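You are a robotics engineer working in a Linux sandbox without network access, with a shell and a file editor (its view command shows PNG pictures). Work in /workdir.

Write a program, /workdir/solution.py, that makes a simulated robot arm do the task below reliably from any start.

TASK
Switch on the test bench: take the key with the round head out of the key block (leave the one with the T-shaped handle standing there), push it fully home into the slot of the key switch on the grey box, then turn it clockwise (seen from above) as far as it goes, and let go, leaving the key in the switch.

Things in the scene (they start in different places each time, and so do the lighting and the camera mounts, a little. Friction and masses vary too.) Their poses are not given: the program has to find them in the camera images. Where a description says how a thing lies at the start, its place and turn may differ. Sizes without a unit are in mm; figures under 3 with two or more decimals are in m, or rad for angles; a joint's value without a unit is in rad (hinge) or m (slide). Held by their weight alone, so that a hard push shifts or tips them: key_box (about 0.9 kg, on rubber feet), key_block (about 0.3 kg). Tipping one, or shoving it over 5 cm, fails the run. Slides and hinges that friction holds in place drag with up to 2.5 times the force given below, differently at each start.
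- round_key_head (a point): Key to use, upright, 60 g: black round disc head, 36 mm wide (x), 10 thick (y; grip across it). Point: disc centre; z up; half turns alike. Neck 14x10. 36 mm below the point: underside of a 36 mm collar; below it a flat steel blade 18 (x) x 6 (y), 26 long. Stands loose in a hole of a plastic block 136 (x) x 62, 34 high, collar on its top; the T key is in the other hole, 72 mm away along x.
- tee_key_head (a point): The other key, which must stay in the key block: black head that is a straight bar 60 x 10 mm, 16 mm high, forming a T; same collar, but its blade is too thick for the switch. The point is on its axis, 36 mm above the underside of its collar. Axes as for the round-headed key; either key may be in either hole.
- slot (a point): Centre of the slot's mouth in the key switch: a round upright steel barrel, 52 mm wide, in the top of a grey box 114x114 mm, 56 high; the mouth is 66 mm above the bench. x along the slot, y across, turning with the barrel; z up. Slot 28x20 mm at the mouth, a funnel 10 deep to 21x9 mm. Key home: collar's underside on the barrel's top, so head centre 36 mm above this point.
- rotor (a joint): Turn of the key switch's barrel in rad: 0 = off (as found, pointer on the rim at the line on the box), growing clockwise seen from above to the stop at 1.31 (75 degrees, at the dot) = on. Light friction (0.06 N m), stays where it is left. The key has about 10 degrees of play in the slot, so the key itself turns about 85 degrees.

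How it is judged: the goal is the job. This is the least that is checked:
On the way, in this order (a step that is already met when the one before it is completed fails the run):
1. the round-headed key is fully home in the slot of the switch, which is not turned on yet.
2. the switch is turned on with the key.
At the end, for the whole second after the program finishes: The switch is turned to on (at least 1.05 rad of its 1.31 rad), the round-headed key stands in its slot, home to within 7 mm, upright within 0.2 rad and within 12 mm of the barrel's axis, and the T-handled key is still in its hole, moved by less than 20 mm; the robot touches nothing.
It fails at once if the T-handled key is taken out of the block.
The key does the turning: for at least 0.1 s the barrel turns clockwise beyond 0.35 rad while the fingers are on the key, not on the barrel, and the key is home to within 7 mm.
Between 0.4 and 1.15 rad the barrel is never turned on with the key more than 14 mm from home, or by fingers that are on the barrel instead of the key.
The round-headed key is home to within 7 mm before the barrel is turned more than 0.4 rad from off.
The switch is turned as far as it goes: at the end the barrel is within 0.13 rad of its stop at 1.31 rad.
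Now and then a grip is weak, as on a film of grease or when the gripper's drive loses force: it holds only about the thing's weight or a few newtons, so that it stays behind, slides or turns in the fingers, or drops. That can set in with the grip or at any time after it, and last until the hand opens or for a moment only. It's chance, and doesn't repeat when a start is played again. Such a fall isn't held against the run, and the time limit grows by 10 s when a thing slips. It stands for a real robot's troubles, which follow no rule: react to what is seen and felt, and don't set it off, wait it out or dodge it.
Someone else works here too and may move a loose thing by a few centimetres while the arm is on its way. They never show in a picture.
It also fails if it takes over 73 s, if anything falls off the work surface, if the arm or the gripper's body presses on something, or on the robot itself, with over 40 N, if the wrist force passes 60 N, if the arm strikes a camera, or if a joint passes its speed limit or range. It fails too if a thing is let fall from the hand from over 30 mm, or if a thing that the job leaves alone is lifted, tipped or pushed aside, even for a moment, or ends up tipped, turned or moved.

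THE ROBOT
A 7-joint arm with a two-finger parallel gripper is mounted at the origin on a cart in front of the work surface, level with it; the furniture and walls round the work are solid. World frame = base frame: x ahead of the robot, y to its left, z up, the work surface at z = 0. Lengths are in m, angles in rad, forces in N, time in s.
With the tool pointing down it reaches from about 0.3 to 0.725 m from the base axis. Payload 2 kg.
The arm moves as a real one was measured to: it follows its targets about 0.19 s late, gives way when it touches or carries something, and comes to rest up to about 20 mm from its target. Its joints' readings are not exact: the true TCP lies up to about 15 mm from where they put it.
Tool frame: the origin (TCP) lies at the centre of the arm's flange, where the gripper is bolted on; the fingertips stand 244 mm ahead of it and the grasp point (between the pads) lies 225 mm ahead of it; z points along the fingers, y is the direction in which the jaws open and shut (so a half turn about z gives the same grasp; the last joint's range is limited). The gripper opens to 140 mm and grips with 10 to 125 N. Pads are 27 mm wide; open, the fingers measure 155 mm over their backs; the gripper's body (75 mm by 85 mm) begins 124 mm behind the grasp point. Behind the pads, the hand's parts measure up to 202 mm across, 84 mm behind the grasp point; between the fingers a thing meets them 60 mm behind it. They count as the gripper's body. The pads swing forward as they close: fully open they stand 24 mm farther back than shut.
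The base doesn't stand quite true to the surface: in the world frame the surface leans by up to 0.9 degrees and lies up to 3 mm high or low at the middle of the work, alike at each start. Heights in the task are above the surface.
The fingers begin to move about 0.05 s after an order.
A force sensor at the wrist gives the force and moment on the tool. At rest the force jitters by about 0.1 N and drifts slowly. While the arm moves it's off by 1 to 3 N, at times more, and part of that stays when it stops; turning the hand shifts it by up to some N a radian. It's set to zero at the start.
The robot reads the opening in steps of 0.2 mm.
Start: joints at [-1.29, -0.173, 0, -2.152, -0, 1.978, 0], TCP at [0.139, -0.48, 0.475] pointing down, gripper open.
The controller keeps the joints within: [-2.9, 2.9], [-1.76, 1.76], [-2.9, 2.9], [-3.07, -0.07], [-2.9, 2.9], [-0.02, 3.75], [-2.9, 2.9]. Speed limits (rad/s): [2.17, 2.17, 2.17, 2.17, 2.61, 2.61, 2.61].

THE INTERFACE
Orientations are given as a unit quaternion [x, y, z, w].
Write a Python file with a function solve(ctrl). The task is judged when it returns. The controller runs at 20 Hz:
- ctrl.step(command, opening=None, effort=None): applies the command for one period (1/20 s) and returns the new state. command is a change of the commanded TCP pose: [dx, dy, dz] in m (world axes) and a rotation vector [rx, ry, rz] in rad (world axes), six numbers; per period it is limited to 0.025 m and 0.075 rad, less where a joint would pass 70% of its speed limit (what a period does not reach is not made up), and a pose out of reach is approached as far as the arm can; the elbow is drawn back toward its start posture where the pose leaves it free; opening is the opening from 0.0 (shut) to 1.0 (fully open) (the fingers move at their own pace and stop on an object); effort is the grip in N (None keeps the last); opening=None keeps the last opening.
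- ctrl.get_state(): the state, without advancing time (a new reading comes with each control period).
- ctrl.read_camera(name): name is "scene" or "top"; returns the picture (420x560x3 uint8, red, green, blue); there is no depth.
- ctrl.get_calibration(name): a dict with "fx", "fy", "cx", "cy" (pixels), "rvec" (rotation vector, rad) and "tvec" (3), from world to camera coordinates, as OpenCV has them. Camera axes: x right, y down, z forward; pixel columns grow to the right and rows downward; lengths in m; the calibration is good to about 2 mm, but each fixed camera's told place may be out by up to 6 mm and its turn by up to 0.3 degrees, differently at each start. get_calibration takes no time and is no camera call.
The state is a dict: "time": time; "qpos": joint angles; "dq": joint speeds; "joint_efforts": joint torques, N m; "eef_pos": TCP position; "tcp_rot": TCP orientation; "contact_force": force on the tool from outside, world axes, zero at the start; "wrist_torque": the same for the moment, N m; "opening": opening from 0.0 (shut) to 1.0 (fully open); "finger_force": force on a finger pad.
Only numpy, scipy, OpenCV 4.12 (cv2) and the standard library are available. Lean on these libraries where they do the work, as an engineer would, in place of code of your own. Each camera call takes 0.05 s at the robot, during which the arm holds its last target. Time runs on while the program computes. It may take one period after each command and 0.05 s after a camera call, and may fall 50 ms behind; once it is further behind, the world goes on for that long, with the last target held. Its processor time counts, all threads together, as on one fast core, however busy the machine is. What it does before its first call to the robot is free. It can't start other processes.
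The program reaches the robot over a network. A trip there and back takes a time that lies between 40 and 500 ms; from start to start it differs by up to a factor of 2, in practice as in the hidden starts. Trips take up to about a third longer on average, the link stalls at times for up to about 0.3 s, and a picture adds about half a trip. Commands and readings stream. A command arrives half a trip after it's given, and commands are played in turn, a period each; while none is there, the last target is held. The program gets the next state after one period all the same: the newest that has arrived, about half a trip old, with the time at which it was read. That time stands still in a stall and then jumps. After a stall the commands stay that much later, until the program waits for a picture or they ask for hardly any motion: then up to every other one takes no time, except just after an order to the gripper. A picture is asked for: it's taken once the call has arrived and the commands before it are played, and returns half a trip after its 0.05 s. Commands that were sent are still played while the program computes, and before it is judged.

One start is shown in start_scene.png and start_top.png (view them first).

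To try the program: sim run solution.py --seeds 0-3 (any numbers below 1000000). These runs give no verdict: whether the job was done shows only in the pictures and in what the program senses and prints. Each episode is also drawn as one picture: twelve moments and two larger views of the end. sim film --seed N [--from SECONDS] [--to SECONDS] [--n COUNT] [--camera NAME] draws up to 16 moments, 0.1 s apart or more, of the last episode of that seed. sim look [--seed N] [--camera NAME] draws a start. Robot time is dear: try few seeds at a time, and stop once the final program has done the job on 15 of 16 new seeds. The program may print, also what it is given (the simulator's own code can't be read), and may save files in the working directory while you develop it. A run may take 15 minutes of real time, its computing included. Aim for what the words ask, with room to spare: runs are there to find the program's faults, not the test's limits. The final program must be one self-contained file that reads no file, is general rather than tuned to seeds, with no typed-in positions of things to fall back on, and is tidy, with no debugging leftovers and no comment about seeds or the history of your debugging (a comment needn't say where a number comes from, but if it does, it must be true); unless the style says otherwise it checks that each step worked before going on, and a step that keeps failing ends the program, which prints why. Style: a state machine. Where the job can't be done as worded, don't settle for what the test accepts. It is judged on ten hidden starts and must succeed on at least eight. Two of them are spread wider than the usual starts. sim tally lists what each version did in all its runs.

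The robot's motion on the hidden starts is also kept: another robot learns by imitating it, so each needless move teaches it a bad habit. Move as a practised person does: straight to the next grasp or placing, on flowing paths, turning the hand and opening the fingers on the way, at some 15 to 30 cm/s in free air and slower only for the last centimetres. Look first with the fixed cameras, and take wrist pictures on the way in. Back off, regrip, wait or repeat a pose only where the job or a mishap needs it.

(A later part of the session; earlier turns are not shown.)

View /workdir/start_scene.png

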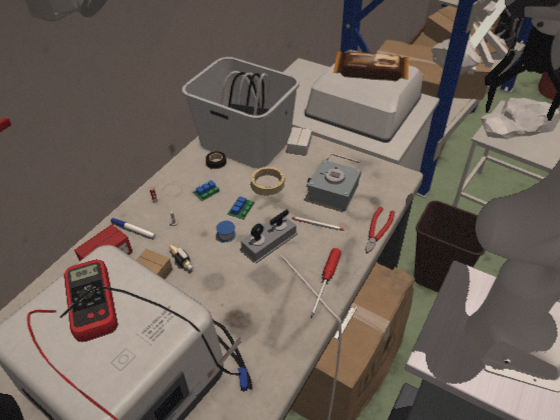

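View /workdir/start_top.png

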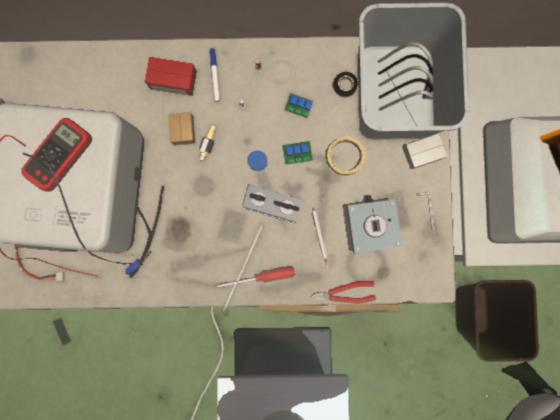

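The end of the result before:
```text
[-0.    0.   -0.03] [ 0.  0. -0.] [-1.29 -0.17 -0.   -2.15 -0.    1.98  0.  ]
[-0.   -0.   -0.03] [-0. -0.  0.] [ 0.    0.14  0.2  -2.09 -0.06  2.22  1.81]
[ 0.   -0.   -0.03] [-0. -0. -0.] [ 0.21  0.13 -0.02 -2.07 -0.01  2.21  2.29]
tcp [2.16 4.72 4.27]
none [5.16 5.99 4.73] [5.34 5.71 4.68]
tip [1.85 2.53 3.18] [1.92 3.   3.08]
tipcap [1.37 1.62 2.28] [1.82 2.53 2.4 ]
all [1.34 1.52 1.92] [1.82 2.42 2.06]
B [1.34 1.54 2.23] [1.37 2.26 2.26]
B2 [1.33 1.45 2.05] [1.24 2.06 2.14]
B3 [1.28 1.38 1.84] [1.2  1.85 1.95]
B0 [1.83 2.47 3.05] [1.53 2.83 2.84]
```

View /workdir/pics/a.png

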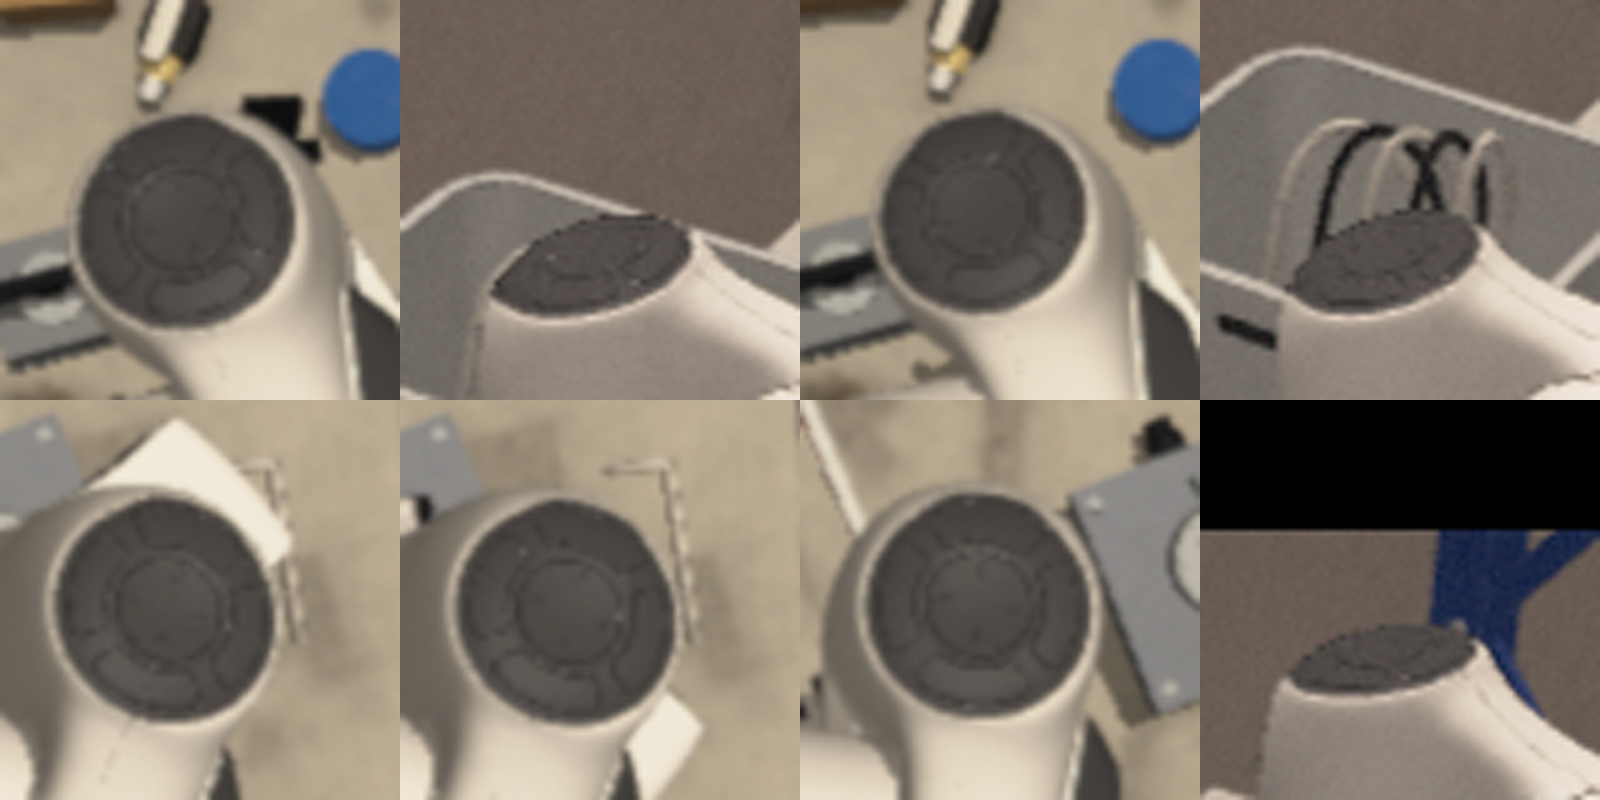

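```bash
cd /workdir; cat > vis.py <<'E'
import cv2
import numpy as np
from scipy.spatial.transform import Rotation

MM = 1e-3

# ---------------------------------------------------------------- geometry

def pose(position=(0, 0, 0), yaw=0.0, pitch=0.0, roll=0.0):
    """4x4 transform: a turn about z, then about the new y, then about the new x."""
    T = np.eye(4)
    T[:3, :3] = Rotation.from_euler("ZYX", [yaw, pitch, roll]).as_matrix()
    T[:3, 3] = position
    return T


def apply(T, points):
    return np.asarray(points) @ T[:3, :3].T + T[:3, 3]


def yaw_of(T):
    return np.arctan2(T[1, 0], T[0, 0])


def wrap(angle, period=2 * np.pi):
    return (angle + period / 2) % period - period / 2


DH = [(0, 0.333, 0), (0, 0, -1), (0, 0.316, 1), (0.0825, 0, 1), (-0.0825, 0.384, -1), (0, 0, 1), (0.088, 0.107, 1)]


def flange(q):
    """Forward kinematics of the arm (rows of DH: a, d, twist in quarter turns)."""
    T = np.eye(4)
    for (a, d, sa), c, s in zip(DH, np.cos(q), np.sin(q)):
        ca = 1 - abs(sa)
        T = T @ np.array([[c, -s, 0, a], [s * ca, c * ca, -sa, -sa * d], [s * sa, c * sa, ca, ca * d], [0, 0, 0, 1]])
    return T


class Camera:
    def __init__(self, R, centre, focal, middle):
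        self.R, self.centre, self.focal, self.middle = R, centre, focal, middle

    @classmethod
    def told(cls, c):
        R = cv2.Rodrigues(np.asarray(c["rvec"], float))[0]
        return cls(R, -R.T @ np.ravel(c["tvec"]), np.array([c["fx"], c["fy"]]), np.array([c["cx"], c["cy"]]))

    def corrected(self, error):
        return Camera(self.R @ cv2.Rodrigues(error[3:])[0], self.centre + error[:3], self.focal, self.middle)

    def project(self, points):
        p = (points - self.centre) @ self.R.T
        return p[..., :2] / p[..., 2:] * self.focal + self.middle

    def on_plane(self, pixel, z):
        ray = self.R.T @ np.r_[(pixel - self.middle) / self.focal, 1]
        return self.centre + ray * (z - self.centre[2]) / ray[2]


# ---------------------------------------------------------------- shapes
# A shape is a list of convex parts (corners, shade), later ones hiding earlier ones.
BRIGHT, DARK, EITHER, BLACK, MASK = "bright", "dark", "either", "black", "mask"


def cuboid(x, y, z):
    return np.array([(a, b, c) for a in set(x) for b in set(y) for c in set(z)], float) * MM


def disc(radius, z, x=0, y=0, n=24):
    a = np.linspace(0, 2 * np.pi, n, endpoint=False)
    return np.c_[x + radius * np.cos(a), y + radius * np.sin(a), np.full(n, z)] * MM


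def moved(shape, T):
    return [(apply(T, corners), shade) for corners, shade in shape]


# Keys, block and switch have their origin on the key's axis, at the underside of its collar when home.
COLLAR = [(disc(18, 3), BRIGHT)]
NECK = [(cuboid((-7, 7), (-5, 5), (3, 30)), BLACK)]
ROUND_HEAD = [(np.vstack([disc(18, y, y=36)[:, [0, 2, 1]] for y in (-5, 5)]), BLACK)]
KEY = COLLAR + NECK + ROUND_HEAD
BLADE = [(cuboid((-9, 9), (-3, 3), (-26, 0)), EITHER)]
TEE = moved(COLLAR + NECK + [(cuboid((-30, 30), (-5, 5), (28, 44)), BLACK)], pose((72 * MM, 0, 0)))
BLOCK = [(cuboid((-32, 104), (-31, 31), (0,)), EITHER)] + TEE[:1] + KEY + TEE[1:]
SWITCH = ([(cuboid((-57, 57), (-57, 57), (-10,)), EITHER)]
          + [(disc(3.5, -9, x, y, 8), BRIGHT) for x in (-47, 47) for y in (-47, 47)]
          + [(disc(26, 0), BRIGHT)])
MOUTH = [(cuboid((-14, 14), (-10, 10), (0,)), DARK)]
THROAT = [(cuboid((-10.5, 10.5), (-4.5, 4.5), (-10,)), DARK)]


def tip_reach(width):
    """Distance from flange to fingertips in mm: the pads swing on 100 mm links."""
    return 144.1 + np.sqrt(100 ** 2 - (width / MM / 2 - 4.9) ** 2)


def fingers(width):
    tip, w = tip_reach(width), width / MM / 2
    shape = []
    for s in (-1, 1):
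        shape += [(cuboid((-13.5, 13.5), (s * w, s * (w + 7.5)), (tip - 65, tip)), BLACK),
                  (cuboid((-13.5, 13.5), (s * w, s * (w + 13)), (tip - 65, tip - 35)), BLACK)]
    return shape + [(cuboid((-25, 25), (-w - 45, w + 45), (60, tip - 75)), MASK)]


class Outline:
    """Points on the visible edges of a shape at pose T, kept in the shape's frame."""

    def __init__(self, shape, T, camera, spacing=1.5):
        hulls = []
        for corners, shade in shape:
            px = camera.project(apply(T, corners))
            order = cv2.convexHull(px.astype(np.float32), returnPoints=False).ravel()
            hulls.append((corners[order], px[order], shade))
        points, tangents, owner, pixels = [], [], [], []
        for i, (corners, px, shade) in enumerate(hulls):
            if shade == MASK:
                continue
            side = np.roll(px, -1, 0) - px
            length = np.hypot(*side.T)
            ends = np.cumsum(length)
            at = np.arange(spacing / 2, ends[-1], spacing)
            k = np.searchsorted(ends, at)
            share = (1 - (ends[k] - at) / length[k])[:, None]
            along = np.roll(corners, -1, 0) - corners
            points.append(corners[k] + share * along[k])
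            tangents.append(along[k] / np.linalg.norm(along[k], axis=1, keepdims=True))
            pixels.append(px[k] + share * side[k] + side[k][:, ::-1] * [1, -1] / length[k, None])
            owner.append(np.full(len(k), i))
        owner, beside = np.concatenate(owner), np.vstack(pixels)
        shades = np.array([shade for _, _, shade in hulls])[owner]
        keep = np.ones(len(owner), bool)
        for i, (_, px, shade) in enumerate(hulls):
            side = np.roll(px, -1, 0) - px
            out = side[:, ::-1] * [1, -1] / np.hypot(*side.T)[:, None]
            inside = (beside @ out.T - (px * out).sum(1)).max(1) < 0.5
            keep &= ~(inside & ((owner < i) | ((owner > i) & (shade == BLACK) & (shades == BLACK))))
        self.points, self.tangents = np.vstack(points)[keep], np.vstack(tangents)[keep]
        self.part = owner[keep]
        self.sign = np.select([shades == BRIGHT, shades == EITHER], [-1.0, 0.0], 1.0)[keep]

    def project(self, T, camera):
        """Pixels and outward normals."""
        px = camera.project(apply(T, self.points))
        side = camera.project(apply(T, self.points + MM * self.tangents)) - px
        return px, side[:, ::-1] * [1, -1] / (np.hypot(*side.T)[:, None] + 1e-9)


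class Picture:
    """Edge directions of a camera picture, and the matching of shapes to them."""
    BORDER = 100

    def __init__(self, image, camera):
        self.image, self.camera = image, camera
        smooth = cv2.GaussianBlur(image.astype(np.float32), (0, 0), 0.6)
        gx, gy = (cv2.Sobel(smooth, cv2.CV_32F, *d, scale=1 / 8) for d in ((1, 0), (0, 1)))
        strongest = (gx * gx + gy * gy).argmax(2)[..., None]
        self.gradient = np.dstack([np.take_along_axis(g, strongest, 2) for g in (gx, gy)])
        unit = self.gradient / (cv2.magnitude(*cv2.split(self.gradient))[..., None] + 4)
        self.unit = cv2.copyMakeBorder(unit, *[self.BORDER] * 4, cv2.BORDER_CONSTANT)

    def score_map(self, outline, T, reach):
        """How well the outline agrees with the edges, for each shift of up to reach = (columns, rows)."""
        px, normal = outline.project(T, self.camera)
        size = 2 * np.array(reach) + 1
        corner = np.rint(px).astype(int) + self.BORDER - reach
        seen = ((corner >= 0) & (corner + size <= self.unit.shape[1::-1])).all(1)
        windows = np.lib.stride_tricks.sliding_window_view(self.unit, size[::-1], (0, 1))
        windows = windows[corner[seen, 1], corner[seen, 0]]
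        normal, sign = normal[seen].astype(np.float32), outline.sign[seen]
        agree = windows[:, 0] * normal[:, 0, None, None] + windows[:, 1] * normal[:, 1, None, None]
        return (np.tensordot(sign.astype(np.float32), agree, 1) + 0.7 * np.abs(agree[sign == 0]).sum(0)) / max(len(px), 1)

    def search(self, outline, T, reach):
        """Best (score, pixel shift) within reach pixels."""
        scores = self.score_map(outline, T, (reach, reach))
        _, best, _, at = cv2.minMaxLoc(scores)
        return best, np.array(at, float) - reach

    def agreement(self, outline, px, normal):
        unit = cv2.remap(self.unit, (px[None] + self.BORDER).astype(np.float32), None, cv2.INTER_LINEAR)[0]
        agree = (unit * normal).sum(1)
        return np.where(outline.sign == 0, 0.7 * np.abs(agree), outline.sign * agree)

    def refine(self, shape, place, start, spread):
        """Fit the parameters of place(parameters) -> pose to the edges; returns them and the score."""
        x = np.array(start, float)
        spread = np.asarray(spread, float)
        for n, span in enumerate((2.5, 2.0, 1.5, 1.5, 1.5)):
            T = place(x)
            if n in (0, 2):
                outline = Outline(shape, T, self.camera, 1.0)
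            if len(outline.points) < 10:
                return x, 0.0
            px, normal = outline.project(T, self.camera)
            steps = np.arange(-span, span + 0.01, 0.125)
            grid = (px[:, None] + steps[:, None] * normal[:, None]).astype(np.float32)
            slope = (cv2.remap(self.gradient, grid, None, cv2.INTER_CUBIC) * normal[:, None]).sum(2)
            slope = np.where(outline.sign[:, None] == 0, np.abs(slope), outline.sign[:, None] * slope)
            peak = slope.argmax(1)
            strength = np.maximum(slope.max(1), 0) * (peak > 0) * (peak < len(steps) - 1)
            offset, weight = steps[peak], strength ** 2 / (strength ** 2 + 8 ** 2)
            J = np.stack([((self.camera.project(apply(place(x + d), outline.points)) - px) * normal).sum(1)
                          for d in np.diag(spread) * 0.01], 1) / 0.01
            change = np.zeros(len(x))
            for _ in range(4):
                w = weight / (1 + ((offset - J @ change) / (span / 3)) ** 2)
                change = np.linalg.solve(J.T @ (w[:, None] * J) + np.eye(len(x)), J.T @ (w * offset))
            x += change * spread
        return x, float(self.agreement(outline, *outline.project(place(x), self.camera)).mean())


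def standing(z):
    return lambda x: pose((x[0], x[1], z), x[2])


def locate(picture, shape, T, reach, turns=(0.0,)):
    """Find an upright shape near pose T, at that height; returns its pose and score."""
    camera, z = picture.camera, T[2, 3]
    tries = []
    for turn in turns:
        trial = T @ pose(yaw=turn)
        score, shift = picture.search(Outline(shape, trial, camera), trial, reach)
        tries.append((score, *camera.on_plane(camera.project(T[:3, 3]) + shift, z)[:2], yaw_of(trial)))
    x, score = picture.refine(shape, standing(z), max(tries)[1:], (0.01, 0.01, 0.2))
    return standing(z)(x), score


def detect(picture, shape, radius, z, turn_range):
    """Find a shape anywhere in reach in the top view, starting from the bright disc at its origin."""
    camera = picture.camera
    middle = pose((0.52, 0, z))
    ring = picture.score_map(Outline([(disc(radius, 0), BRIGHT)], middle, camera), middle, (190, 100))
    rows, columns = np.nonzero(ring == cv2.dilate(ring, np.ones((9, 9))))
    best = np.argsort(-ring[rows, columns])[:10]
    outline = Outline(shape, middle, camera, 2.0)
    turns = [pose(yaw=a) for a in np.arange(0, turn_range, np.radians(6))]
    tries = []
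    for shift in np.c_[columns[best] - 190, rows[best] - 100]:
        at = pose(camera.on_plane(camera.project(middle[:3, 3]) + shift, z))
        scores = [picture.agreement(outline, *outline.project(at @ t, camera)).mean() for t in turns]
        tries.append((max(scores), at @ turns[np.argmax(scores)]))
    tries.sort(key=lambda t: -t[0])
    found = [locate(picture, shape, T, 3, (-0.06, 0, 0.06)) for _, T in tries[:3]]
    return max(found, key=lambda f: f[1])
E
cat > dbg.py <<'E'
import cv2,numpy as np
def crop(im,cam,items,half=42,k=5,centre=None):
    from vis import Outline
    pxs=[Outline(s,T,cam,1.5).project(T,cam)[0] for s,T in items]
    c=np.rint(pxs[0].mean(0) if centre is None else centre).astype(int)
    P=np.pad(im,((100,100),(100,100),(0,0)))[c[1]+100-half:c[1]+100+half,c[0]+100-half:c[0]+100+half]
    P=cv2.resize((255*(P/255)**.75).astype(np.uint8),None,fx=k,fy=k,interpolation=cv2.INTER_CUBIC)
    for px,col in zip(pxs,[(255,0,0),(0,255,0),(0,120,255),(255,255,0)]):
        for p in (px-c+half+.5)*k-.5: cv2.circle(P,tuple(np.rint(p).astype(int)),1,col,-1)
    return P
def sheet(ims,n,fn='pics/a.png'):
    ims=ims+[ims[0]*0]*(-len(ims)%n)
    cv2.imwrite(fn,np.vstack([np.hstack(ims[i:i+n]) for i in range(0,len(ims),n)])[:,:,::-1])
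E
cat > t1.py <<'E'
import pickle,glob,time
from vis import *
from dbg import *
cv2.setNumThreads(1);np.set_printoptions(precision=4,suppress=True)
ims=[]
for f in sorted(glob.glob('data/g_*.pkl')):
    d=pickle.load(open(f,'rb'));t=time.process_time()
    top=Picture(d['top'][0],Camera.told(d['top_cal']));sc=Picture(d['scene'][0],Camera.told(d['scene_cal']));t1=time.process_time()
    for sh,sh2,r,z,tr in((BLOCK,BLOCK,18,.034,2*np.pi),(SWITCH+MOUTH+THROAT,SWITCH+MOUTH,26,.066,np.pi)):
        T,s=detect(top,sh,r,z,tr);T2,s2=locate(sc,sh2,T,14)
        print(T[:2,3],np.degrees(yaw_of(T)).round(1),round(s,2),(T2-T)[:2,3]*1e3,np.degrees(yaw_of(T2)).round(1),round(s2,2))
        ims+=[crop(top.image,top.camera,[(sh,T)]),crop(sc.image,sc.camera,[(sh2,T2)])]
    print(t1-t,time.process_time()-t1)
sheet(ims,4)
E
OMP_NUM_THREADS=1 python3 t1.py
```

View /workdir/pics/a.png

```text
[0.4958 0.3433] 148.2 0.25 [ 3.3607 15.6827] 148.4 0.18
[ 0.522  -0.2015] 20.6 0.6 [ 7.2797 -2.9462] 20.7 0.57
0.06037660999999994 0.528497388
[0.4975 0.3438] -16.7 0.25 [  4.9476 -14.959 ] -17.3 0.18
[ 0.4865 -0.1791] 160.6 0.55 [-7.5439 10.4527] 161.5 0.55
0.02560067999999993 0.40933552900000003
[0.3462 0.0903] -76.7 0.3 [-13.8602  32.3166] -76.1 0.21
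[ 0.52   -0.2698] 3.8 0.57 [5.2086 0.9251] 4.1 0.56
0.025694319999999937 0.4228478510000002
[0.417  0.2232] -59.3 0.6 [-10.2479  -0.7672] -58.8 0.64
[ 0.467  -0.2634] 157.5 0.59 [-10.5229  -0.8346] 157.7 0.52
0.03648118999999994 0.4041970199999998
```

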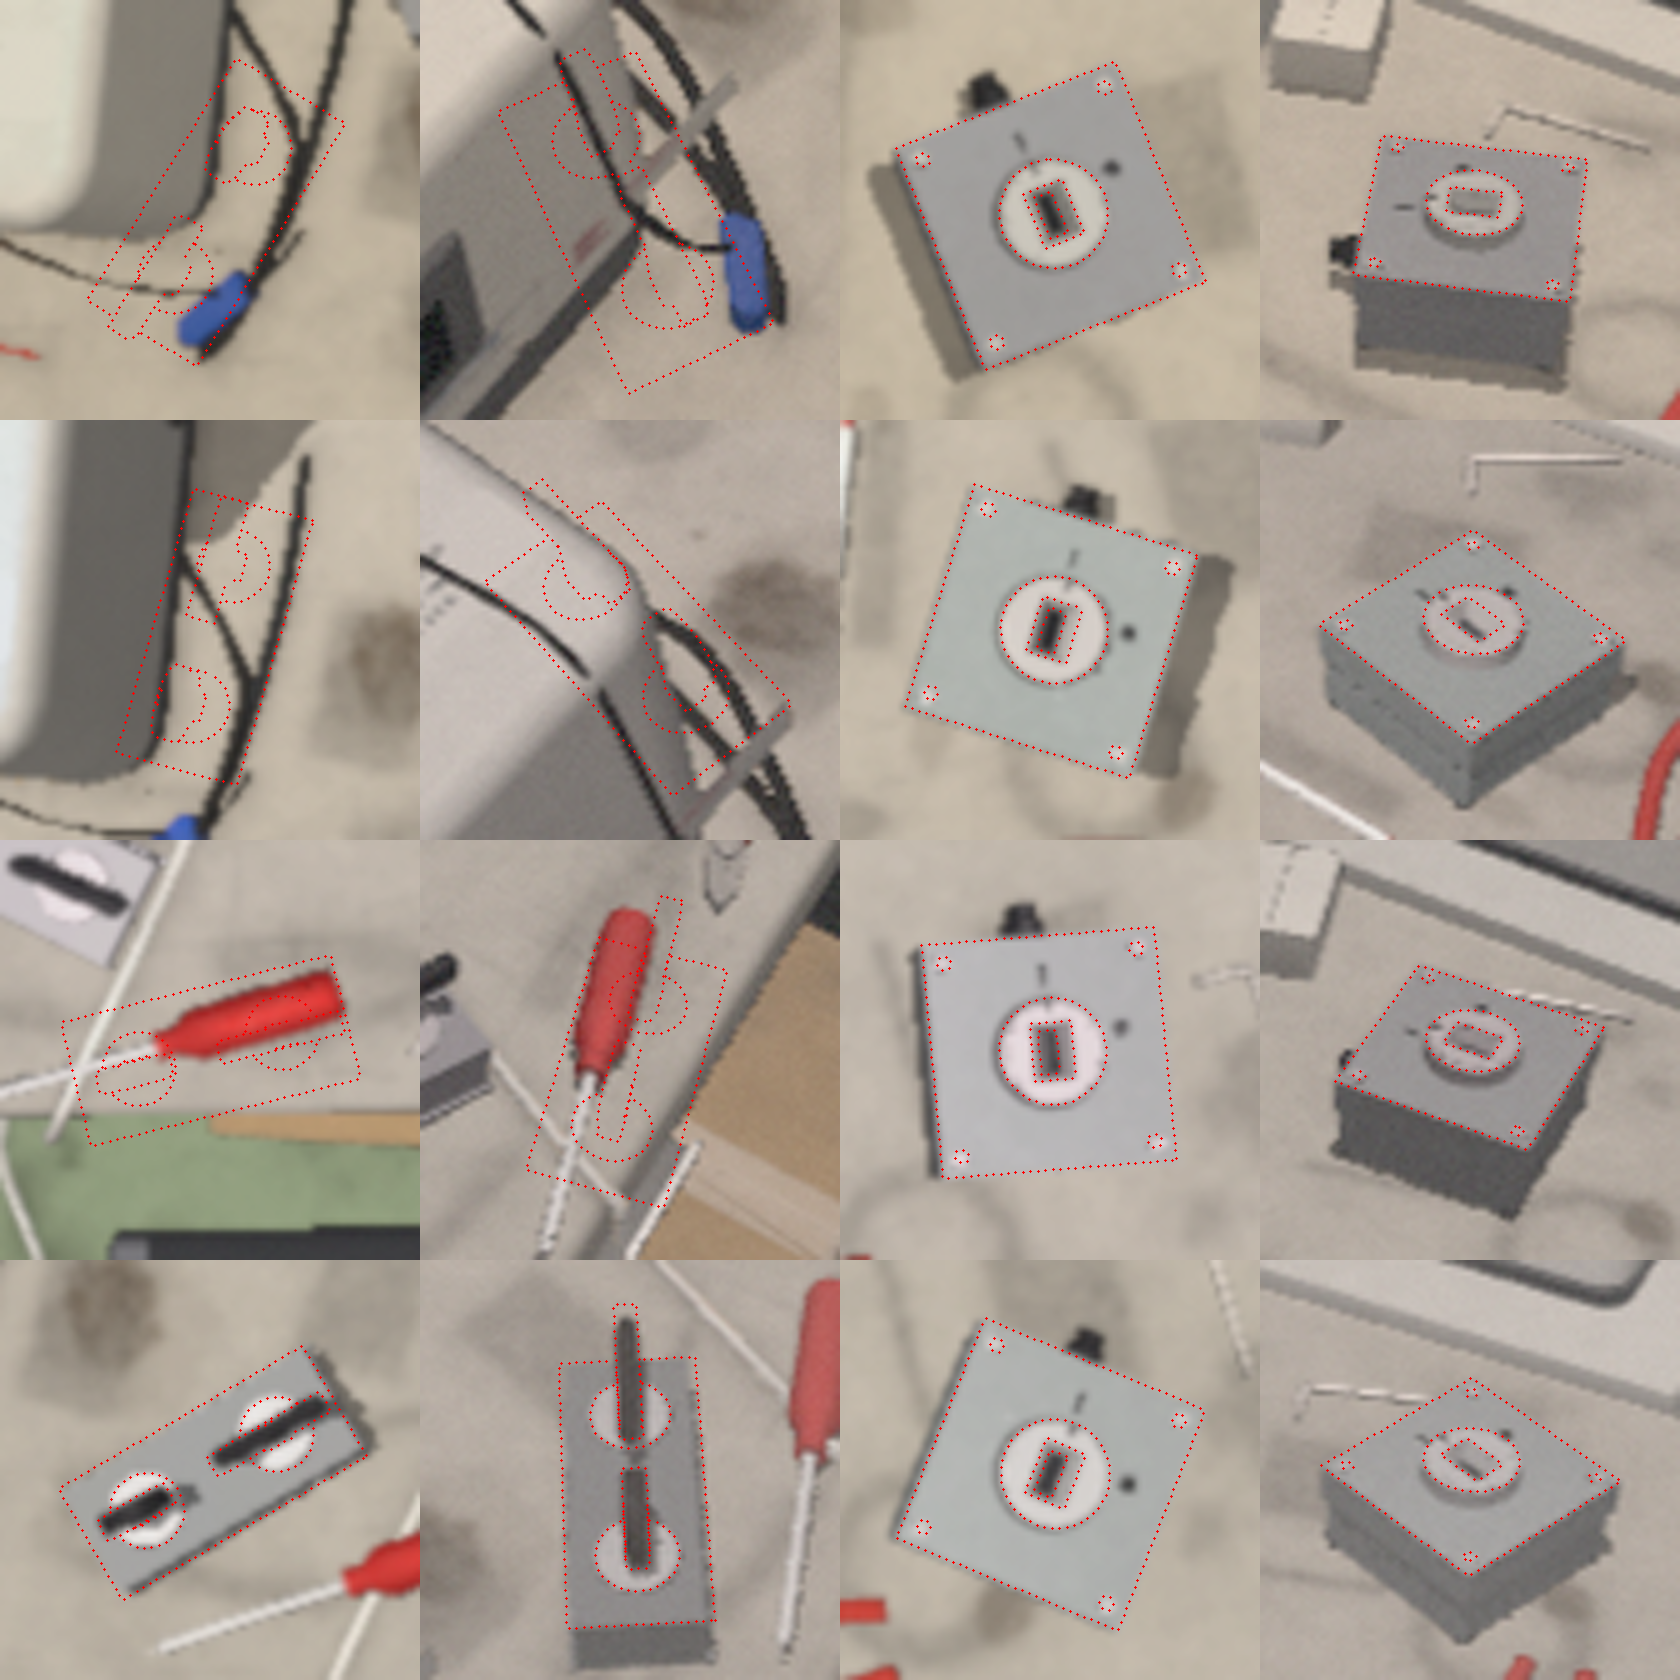

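```bash
cd /workdir; mkdir -p looks; for s in $(seq 100 129); do f=$(sim look --seed $s --camera top | sed 's/picture: //'); mv $f looks/top_$s.png; done; python3 - <<'E'
import cv2,glob,numpy as np
ims=[cv2.imread(f)[120:330,120:460] for f in sorted(glob.glob('looks/top*'))]
cv2.imwrite('pics/a.png',np.vstack([np.hstack(ims[i:i+5]) for i in range(0,30,5)]))
E
```

View /workdir/pics/a.png

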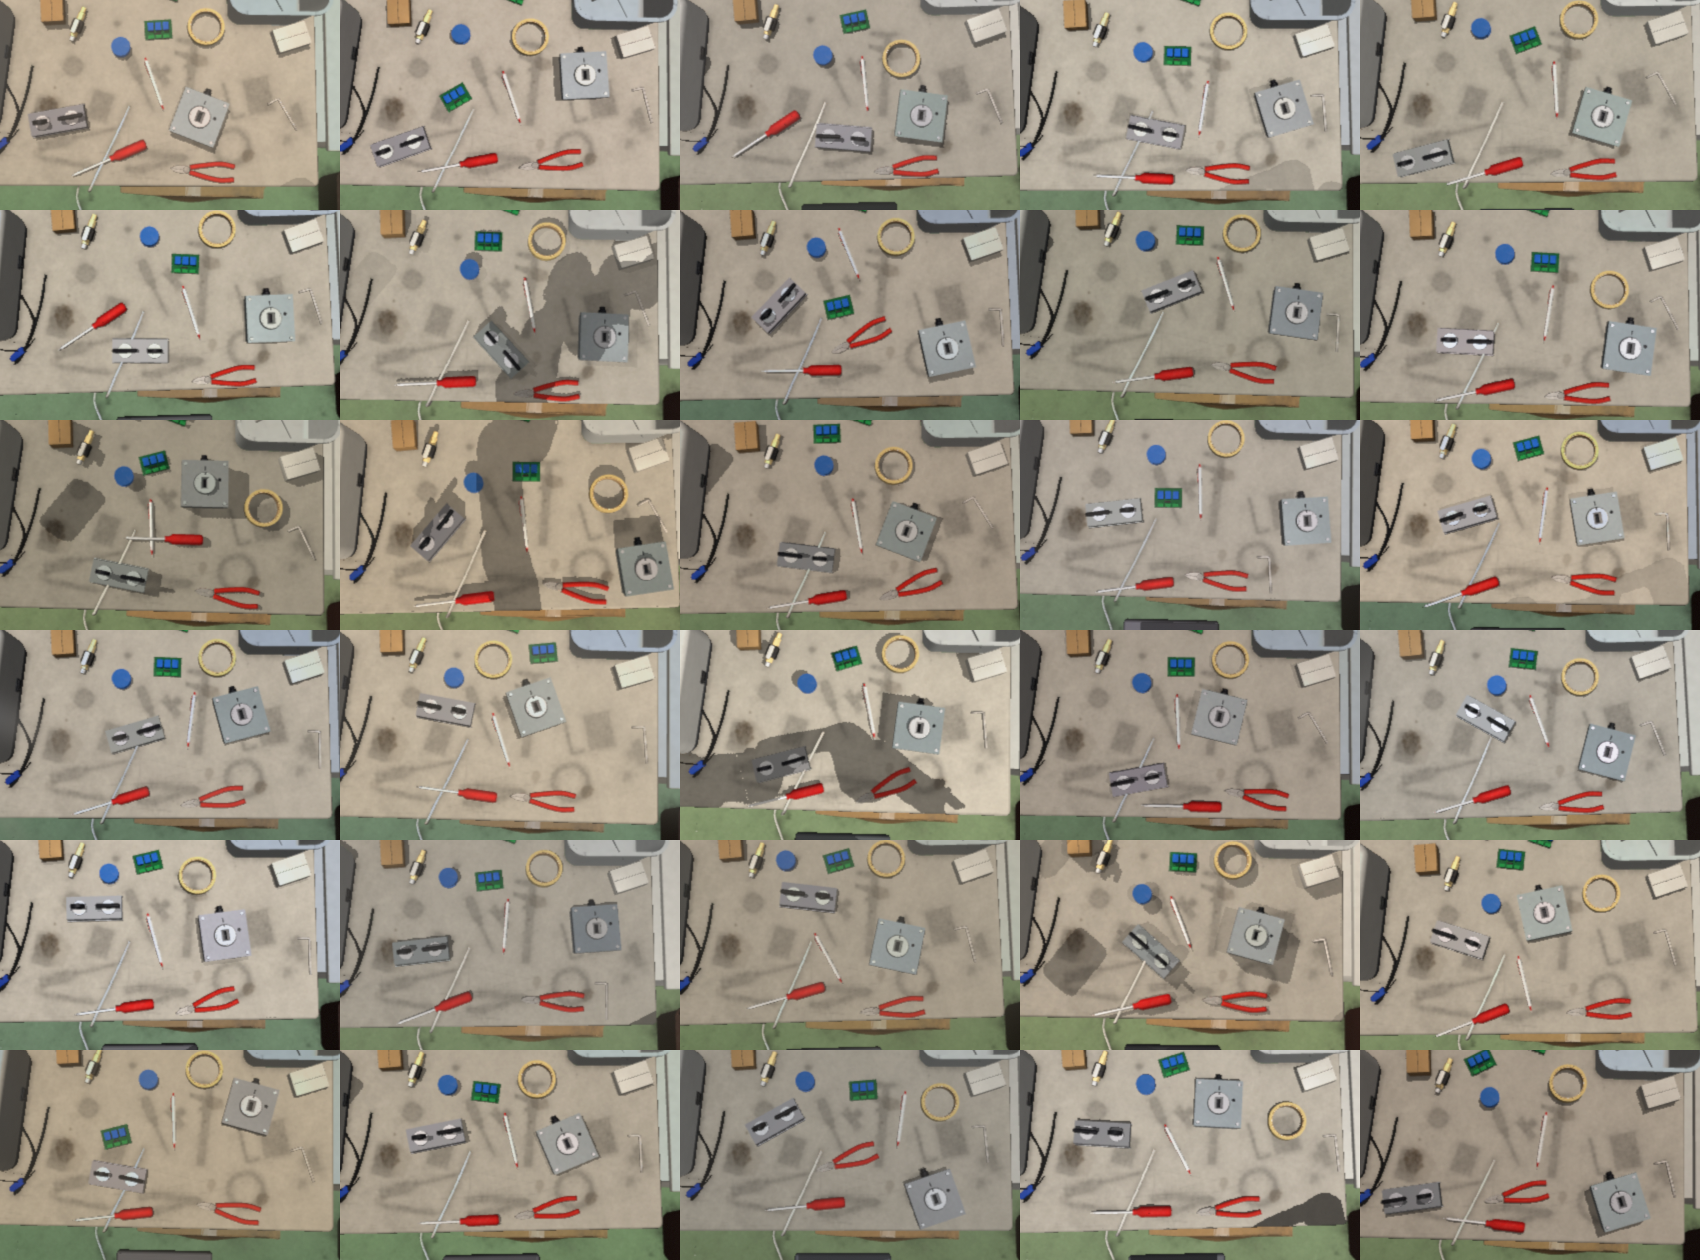

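```bash
cd /workdir; python3 - <<'E'
s=open('vis.py').read()
i=s.index('def detect(')
s=s[:i]+'''def candidates(picture, shape, z, turn_range, count=3):
    """Likeliest poses of an upright shape anywhere in the arm's reach, from the top view."""
    camera, cell, rim, layer = picture.camera, 2.5 * MM, 50, 0.04
    xs, ys = np.arange(0.16, 0.86, cell), np.arange(-0.6, 0.6, cell)
    middle = pose((xs.mean(), 0, z))
    outline = Outline(shape, middle, camera, 3.0)
    levels = np.rint(outline.points[:, 2] / layer).astype(int)
    angles = np.arange(16) * np.pi / 8
    response = {}
    for level in set(levels):
        grid = np.dstack(np.broadcast_arrays(xs[:, None], ys[None], z + level * layer))
        ux, uy = cv2.split(cv2.remap(picture.unit, (camera.project(grid) + picture.BORDER).astype(np.float32),
                                     None, cv2.INTER_LINEAR))
        signed = [cv2.dilate(cv2.addWeighted(ux, np.cos(a), uy, np.sin(a), 0), None)[::2, ::2].copy() for a in angles]
        response[level] = signed + [0.7 * np.maximum(signed[i], signed[i + 8]) for i in range(8)]
    rows, columns = len(xs[rim:-rim:2]), len(ys[rim:-rim:2])
    tries = []
    for turn in np.arange(0, turn_range, np.radians(5)):
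        T = pose(yaw=turn)
        _, normal = outline.project(middle @ T, camera)
        way = np.rint(np.arctan2(normal[:, 1], normal[:, 0]) * 8 / np.pi).astype(int)
        way = np.where(outline.sign == 0, 16 + way % 8, (way + 8 * (outline.sign < 0)) % 16)
        cells = np.rint((apply(T, outline.points)[:, :2] / cell + rim) / 2).astype(int)
        total = np.zeros((rows, columns), np.float32)
        for level, w, (i, j) in zip(levels, way, cells):
            total += response[level][w][i:i + rows, j:j + columns]
        i, j = np.unravel_index(total.argmax(), total.shape)
        tries.append((total[i, j], xs[rim + 2 * i], ys[rim + 2 * j], turn))
    chosen = []
    for _, x, y, turn in sorted(tries, reverse=True):
        if all(np.hypot(x - c[0], y - c[1]) > 0.02 or abs(wrap(turn - c[2], turn_range)) > 0.4 for c in chosen):
            chosen.append((x, y, turn))
    return [pose((x, y, z), turn) for x, y, turn in chosen[:count]]
'''
open('vis.py','w').write(s)
E
cat > t2.py <<'E'
import pickle,glob,time
from vis import *
from dbg import *
cv2.setNumThreads(1);np.set_printoptions(precision=3,suppress=True)
ims=[]
d=pickle.load(open(sorted(glob.glob('data/g_*.pkl'))[0],'rb'))
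for f in sorted(glob.glob('looks/top*')):
    t=time.process_time()
    top=Picture(cv2.imread(f)[:,:,::-1],Camera.told(d['top_cal']));o=[]
    for sh,z,tr in((BLOCK,.034,2*np.pi),(SWITCH+MOUTH+THROAT,.066,np.pi)):
        F=[locate(top,sh,T,4) for T in candidates(top,sh,z,tr)]
        T,s=max(F,key=lambda f:f[1]);o+=[T[:2,3],int(np.degrees(yaw_of(T))),np.array([f[1] for f in F])]
        ims+=[crop(top.image,top.camera,[(sh,T)],36,3)]
    print(f[-7:-4],*o,round(time.process_time()-t,2))
sheet(ims,8)
E
OMP_NUM_THREADS=1 python3 t2.py
```

View /workdir/pics/a.png

```text
100 [0.459 0.273] -81 [0.565 0.479 0.31 ] [ 0.464 -0.105] 157 [0.569 0.491 0.336] 0.71
101 [0.389 0.265] -71 [0.656 0.579 0.349] [ 0.561 -0.218] 2 [0.524 0.439 0.361] 0.66
102 [ 0.413 -0.053] 84 [0.485 0.407 0.247] [ 0.465 -0.205] 171 [0.573 0.5   0.39 ] 0.66
103 [0.424 0.011] 78 [0.588 0.53  0.363] [ 0.481 -0.262] 15 [0.617 0.542 0.384] 0.66
104 [0.363 0.261] -76 [0.616 0.527 0.286] [ 0.463 -0.208] 162 [0.608 0.531 0.437] 0.66
105 [0.409 0.003] 88 [0.579 0.513 0.261] [ 0.481 -0.276] 0 [0.548 0.464 0.466] 0.65
106 [0.44 0.01] -138 [0.577 0.52  0.311] [ 0.437 -0.26 ] 176 [0.54  0.47  0.345] 0.65
107 [0.498 0.165] -45 [0.486 0.421 0.24 ] [ 0.41  -0.266] 10 [0.622 0.543 0.376] 0.65
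108 [ 0.564 -0.026] 108 [0.484 0.44  0.305] [ 0.494 -0.291] 170 [0.569 0.501 0.392] 0.65
109 [0.438 0.159] -94 [0.585 0.53  0.294] [ 0.41  -0.272] 170 [0.626 0.548 0.39 ] 0.66
110 [0.383 0.125] -102 [0.557 0.511 0.348] [ 0.593 -0.121] -2 [0.584 0.499 0.34 ] 0.66
111 [0.454 0.165] -41 [0.557 0.479 0.286] [ 0.383 -0.357] 7 [0.648 0.579 0.437] 0.67
112 [0.415 0.037] 81 [0.626 0.57  0.306] [ 0.475 -0.169] 157 [0.566 0.494 0.385] 0.68
113 [0.532 0.113] 95 [0.546 0.474 0.34 ] [ 0.498 -0.315] 2 [0.574 0.488 0.346] 0.68
114 [0.535 0.08 ] 106 [0.457 0.377 0.316] [ 0.507 -0.196] 7 [0.596 0.404 0.501] 0.7
115 [0.488 0.083] -74 [0.562 0.479 0.235] [ 0.54  -0.208] 13 [0.58  0.37  0.375] 0.7
116 [0.552 0.085] 78 [0.586 0.503 0.306] [ 0.56 -0.1 ] 18 [0.564 0.472 0.396] 0.68
117 [0.419 0.167] -76 [0.583 0.499 0.258] [ 0.507 -0.201] 171 [0.655 0.58  0.389] 0.62
118 [0.395 0.057] 98 [0.588 0.523 0.314] [ 0.534 -0.108] 165 [0.453 0.382 0.263] 0.63
119 [0.557 0.103] -120 [0.585 0.539 0.344] [ 0.449 -0.219] 164 [0.586 0.494 0.42 ] 0.62
120 [0.588 0.181] -89 [0.556 0.467 0.297] [ 0.515 -0.168] 6 [0.603 0.517 0.381] 0.67
121 [0.482 0.216] -84 [0.569 0.506 0.275] [ 0.53  -0.242] 2 [0.532 0.425 0.352] 0.67
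122 [0.611 0.028] 83 [0.55  0.468 0.213] [ 0.489 -0.149] 166 [0.524 0.453 0.377] 0.65
123 [0.458 0.033] 47 [0.6   0.565 0.25 ] [ 0.513 -0.194] 163 [0.606 0.521 0.328] 0.54
124 [0.501 0.102] 71 [0.569 0.51  0.253] [ 0.571 -0.071] 11 [0.567 0.489 0.338] 0.45
125 [0.452 0.127] -101 [0.582 0.536 0.347] [ 0.608 -0.231] 163 [0.609 0.533 0.403] 0.46
126 [0.539 0.18 ] -80 [0.573 0.496 0.346] [ 0.519 -0.173] 21 [0.633 0.557 0.453] 0.54
127 [0.563 0.177] -62 [0.536 0.45  0.323] [ 0.385 -0.237] 17 [0.604 0.534 0.42 ] 0.68
128 [0.549 0.14 ] 84 [0.524 0.44  0.308] [ 0.617 -0.106] 178 [0.537 0.462 0.369] 0.7
129 [0.401 0.216] 97 [0.57  0.486 0.348] [ 0.377 -0.249] 15 [0.584 0.507 0.365] 0.69
```

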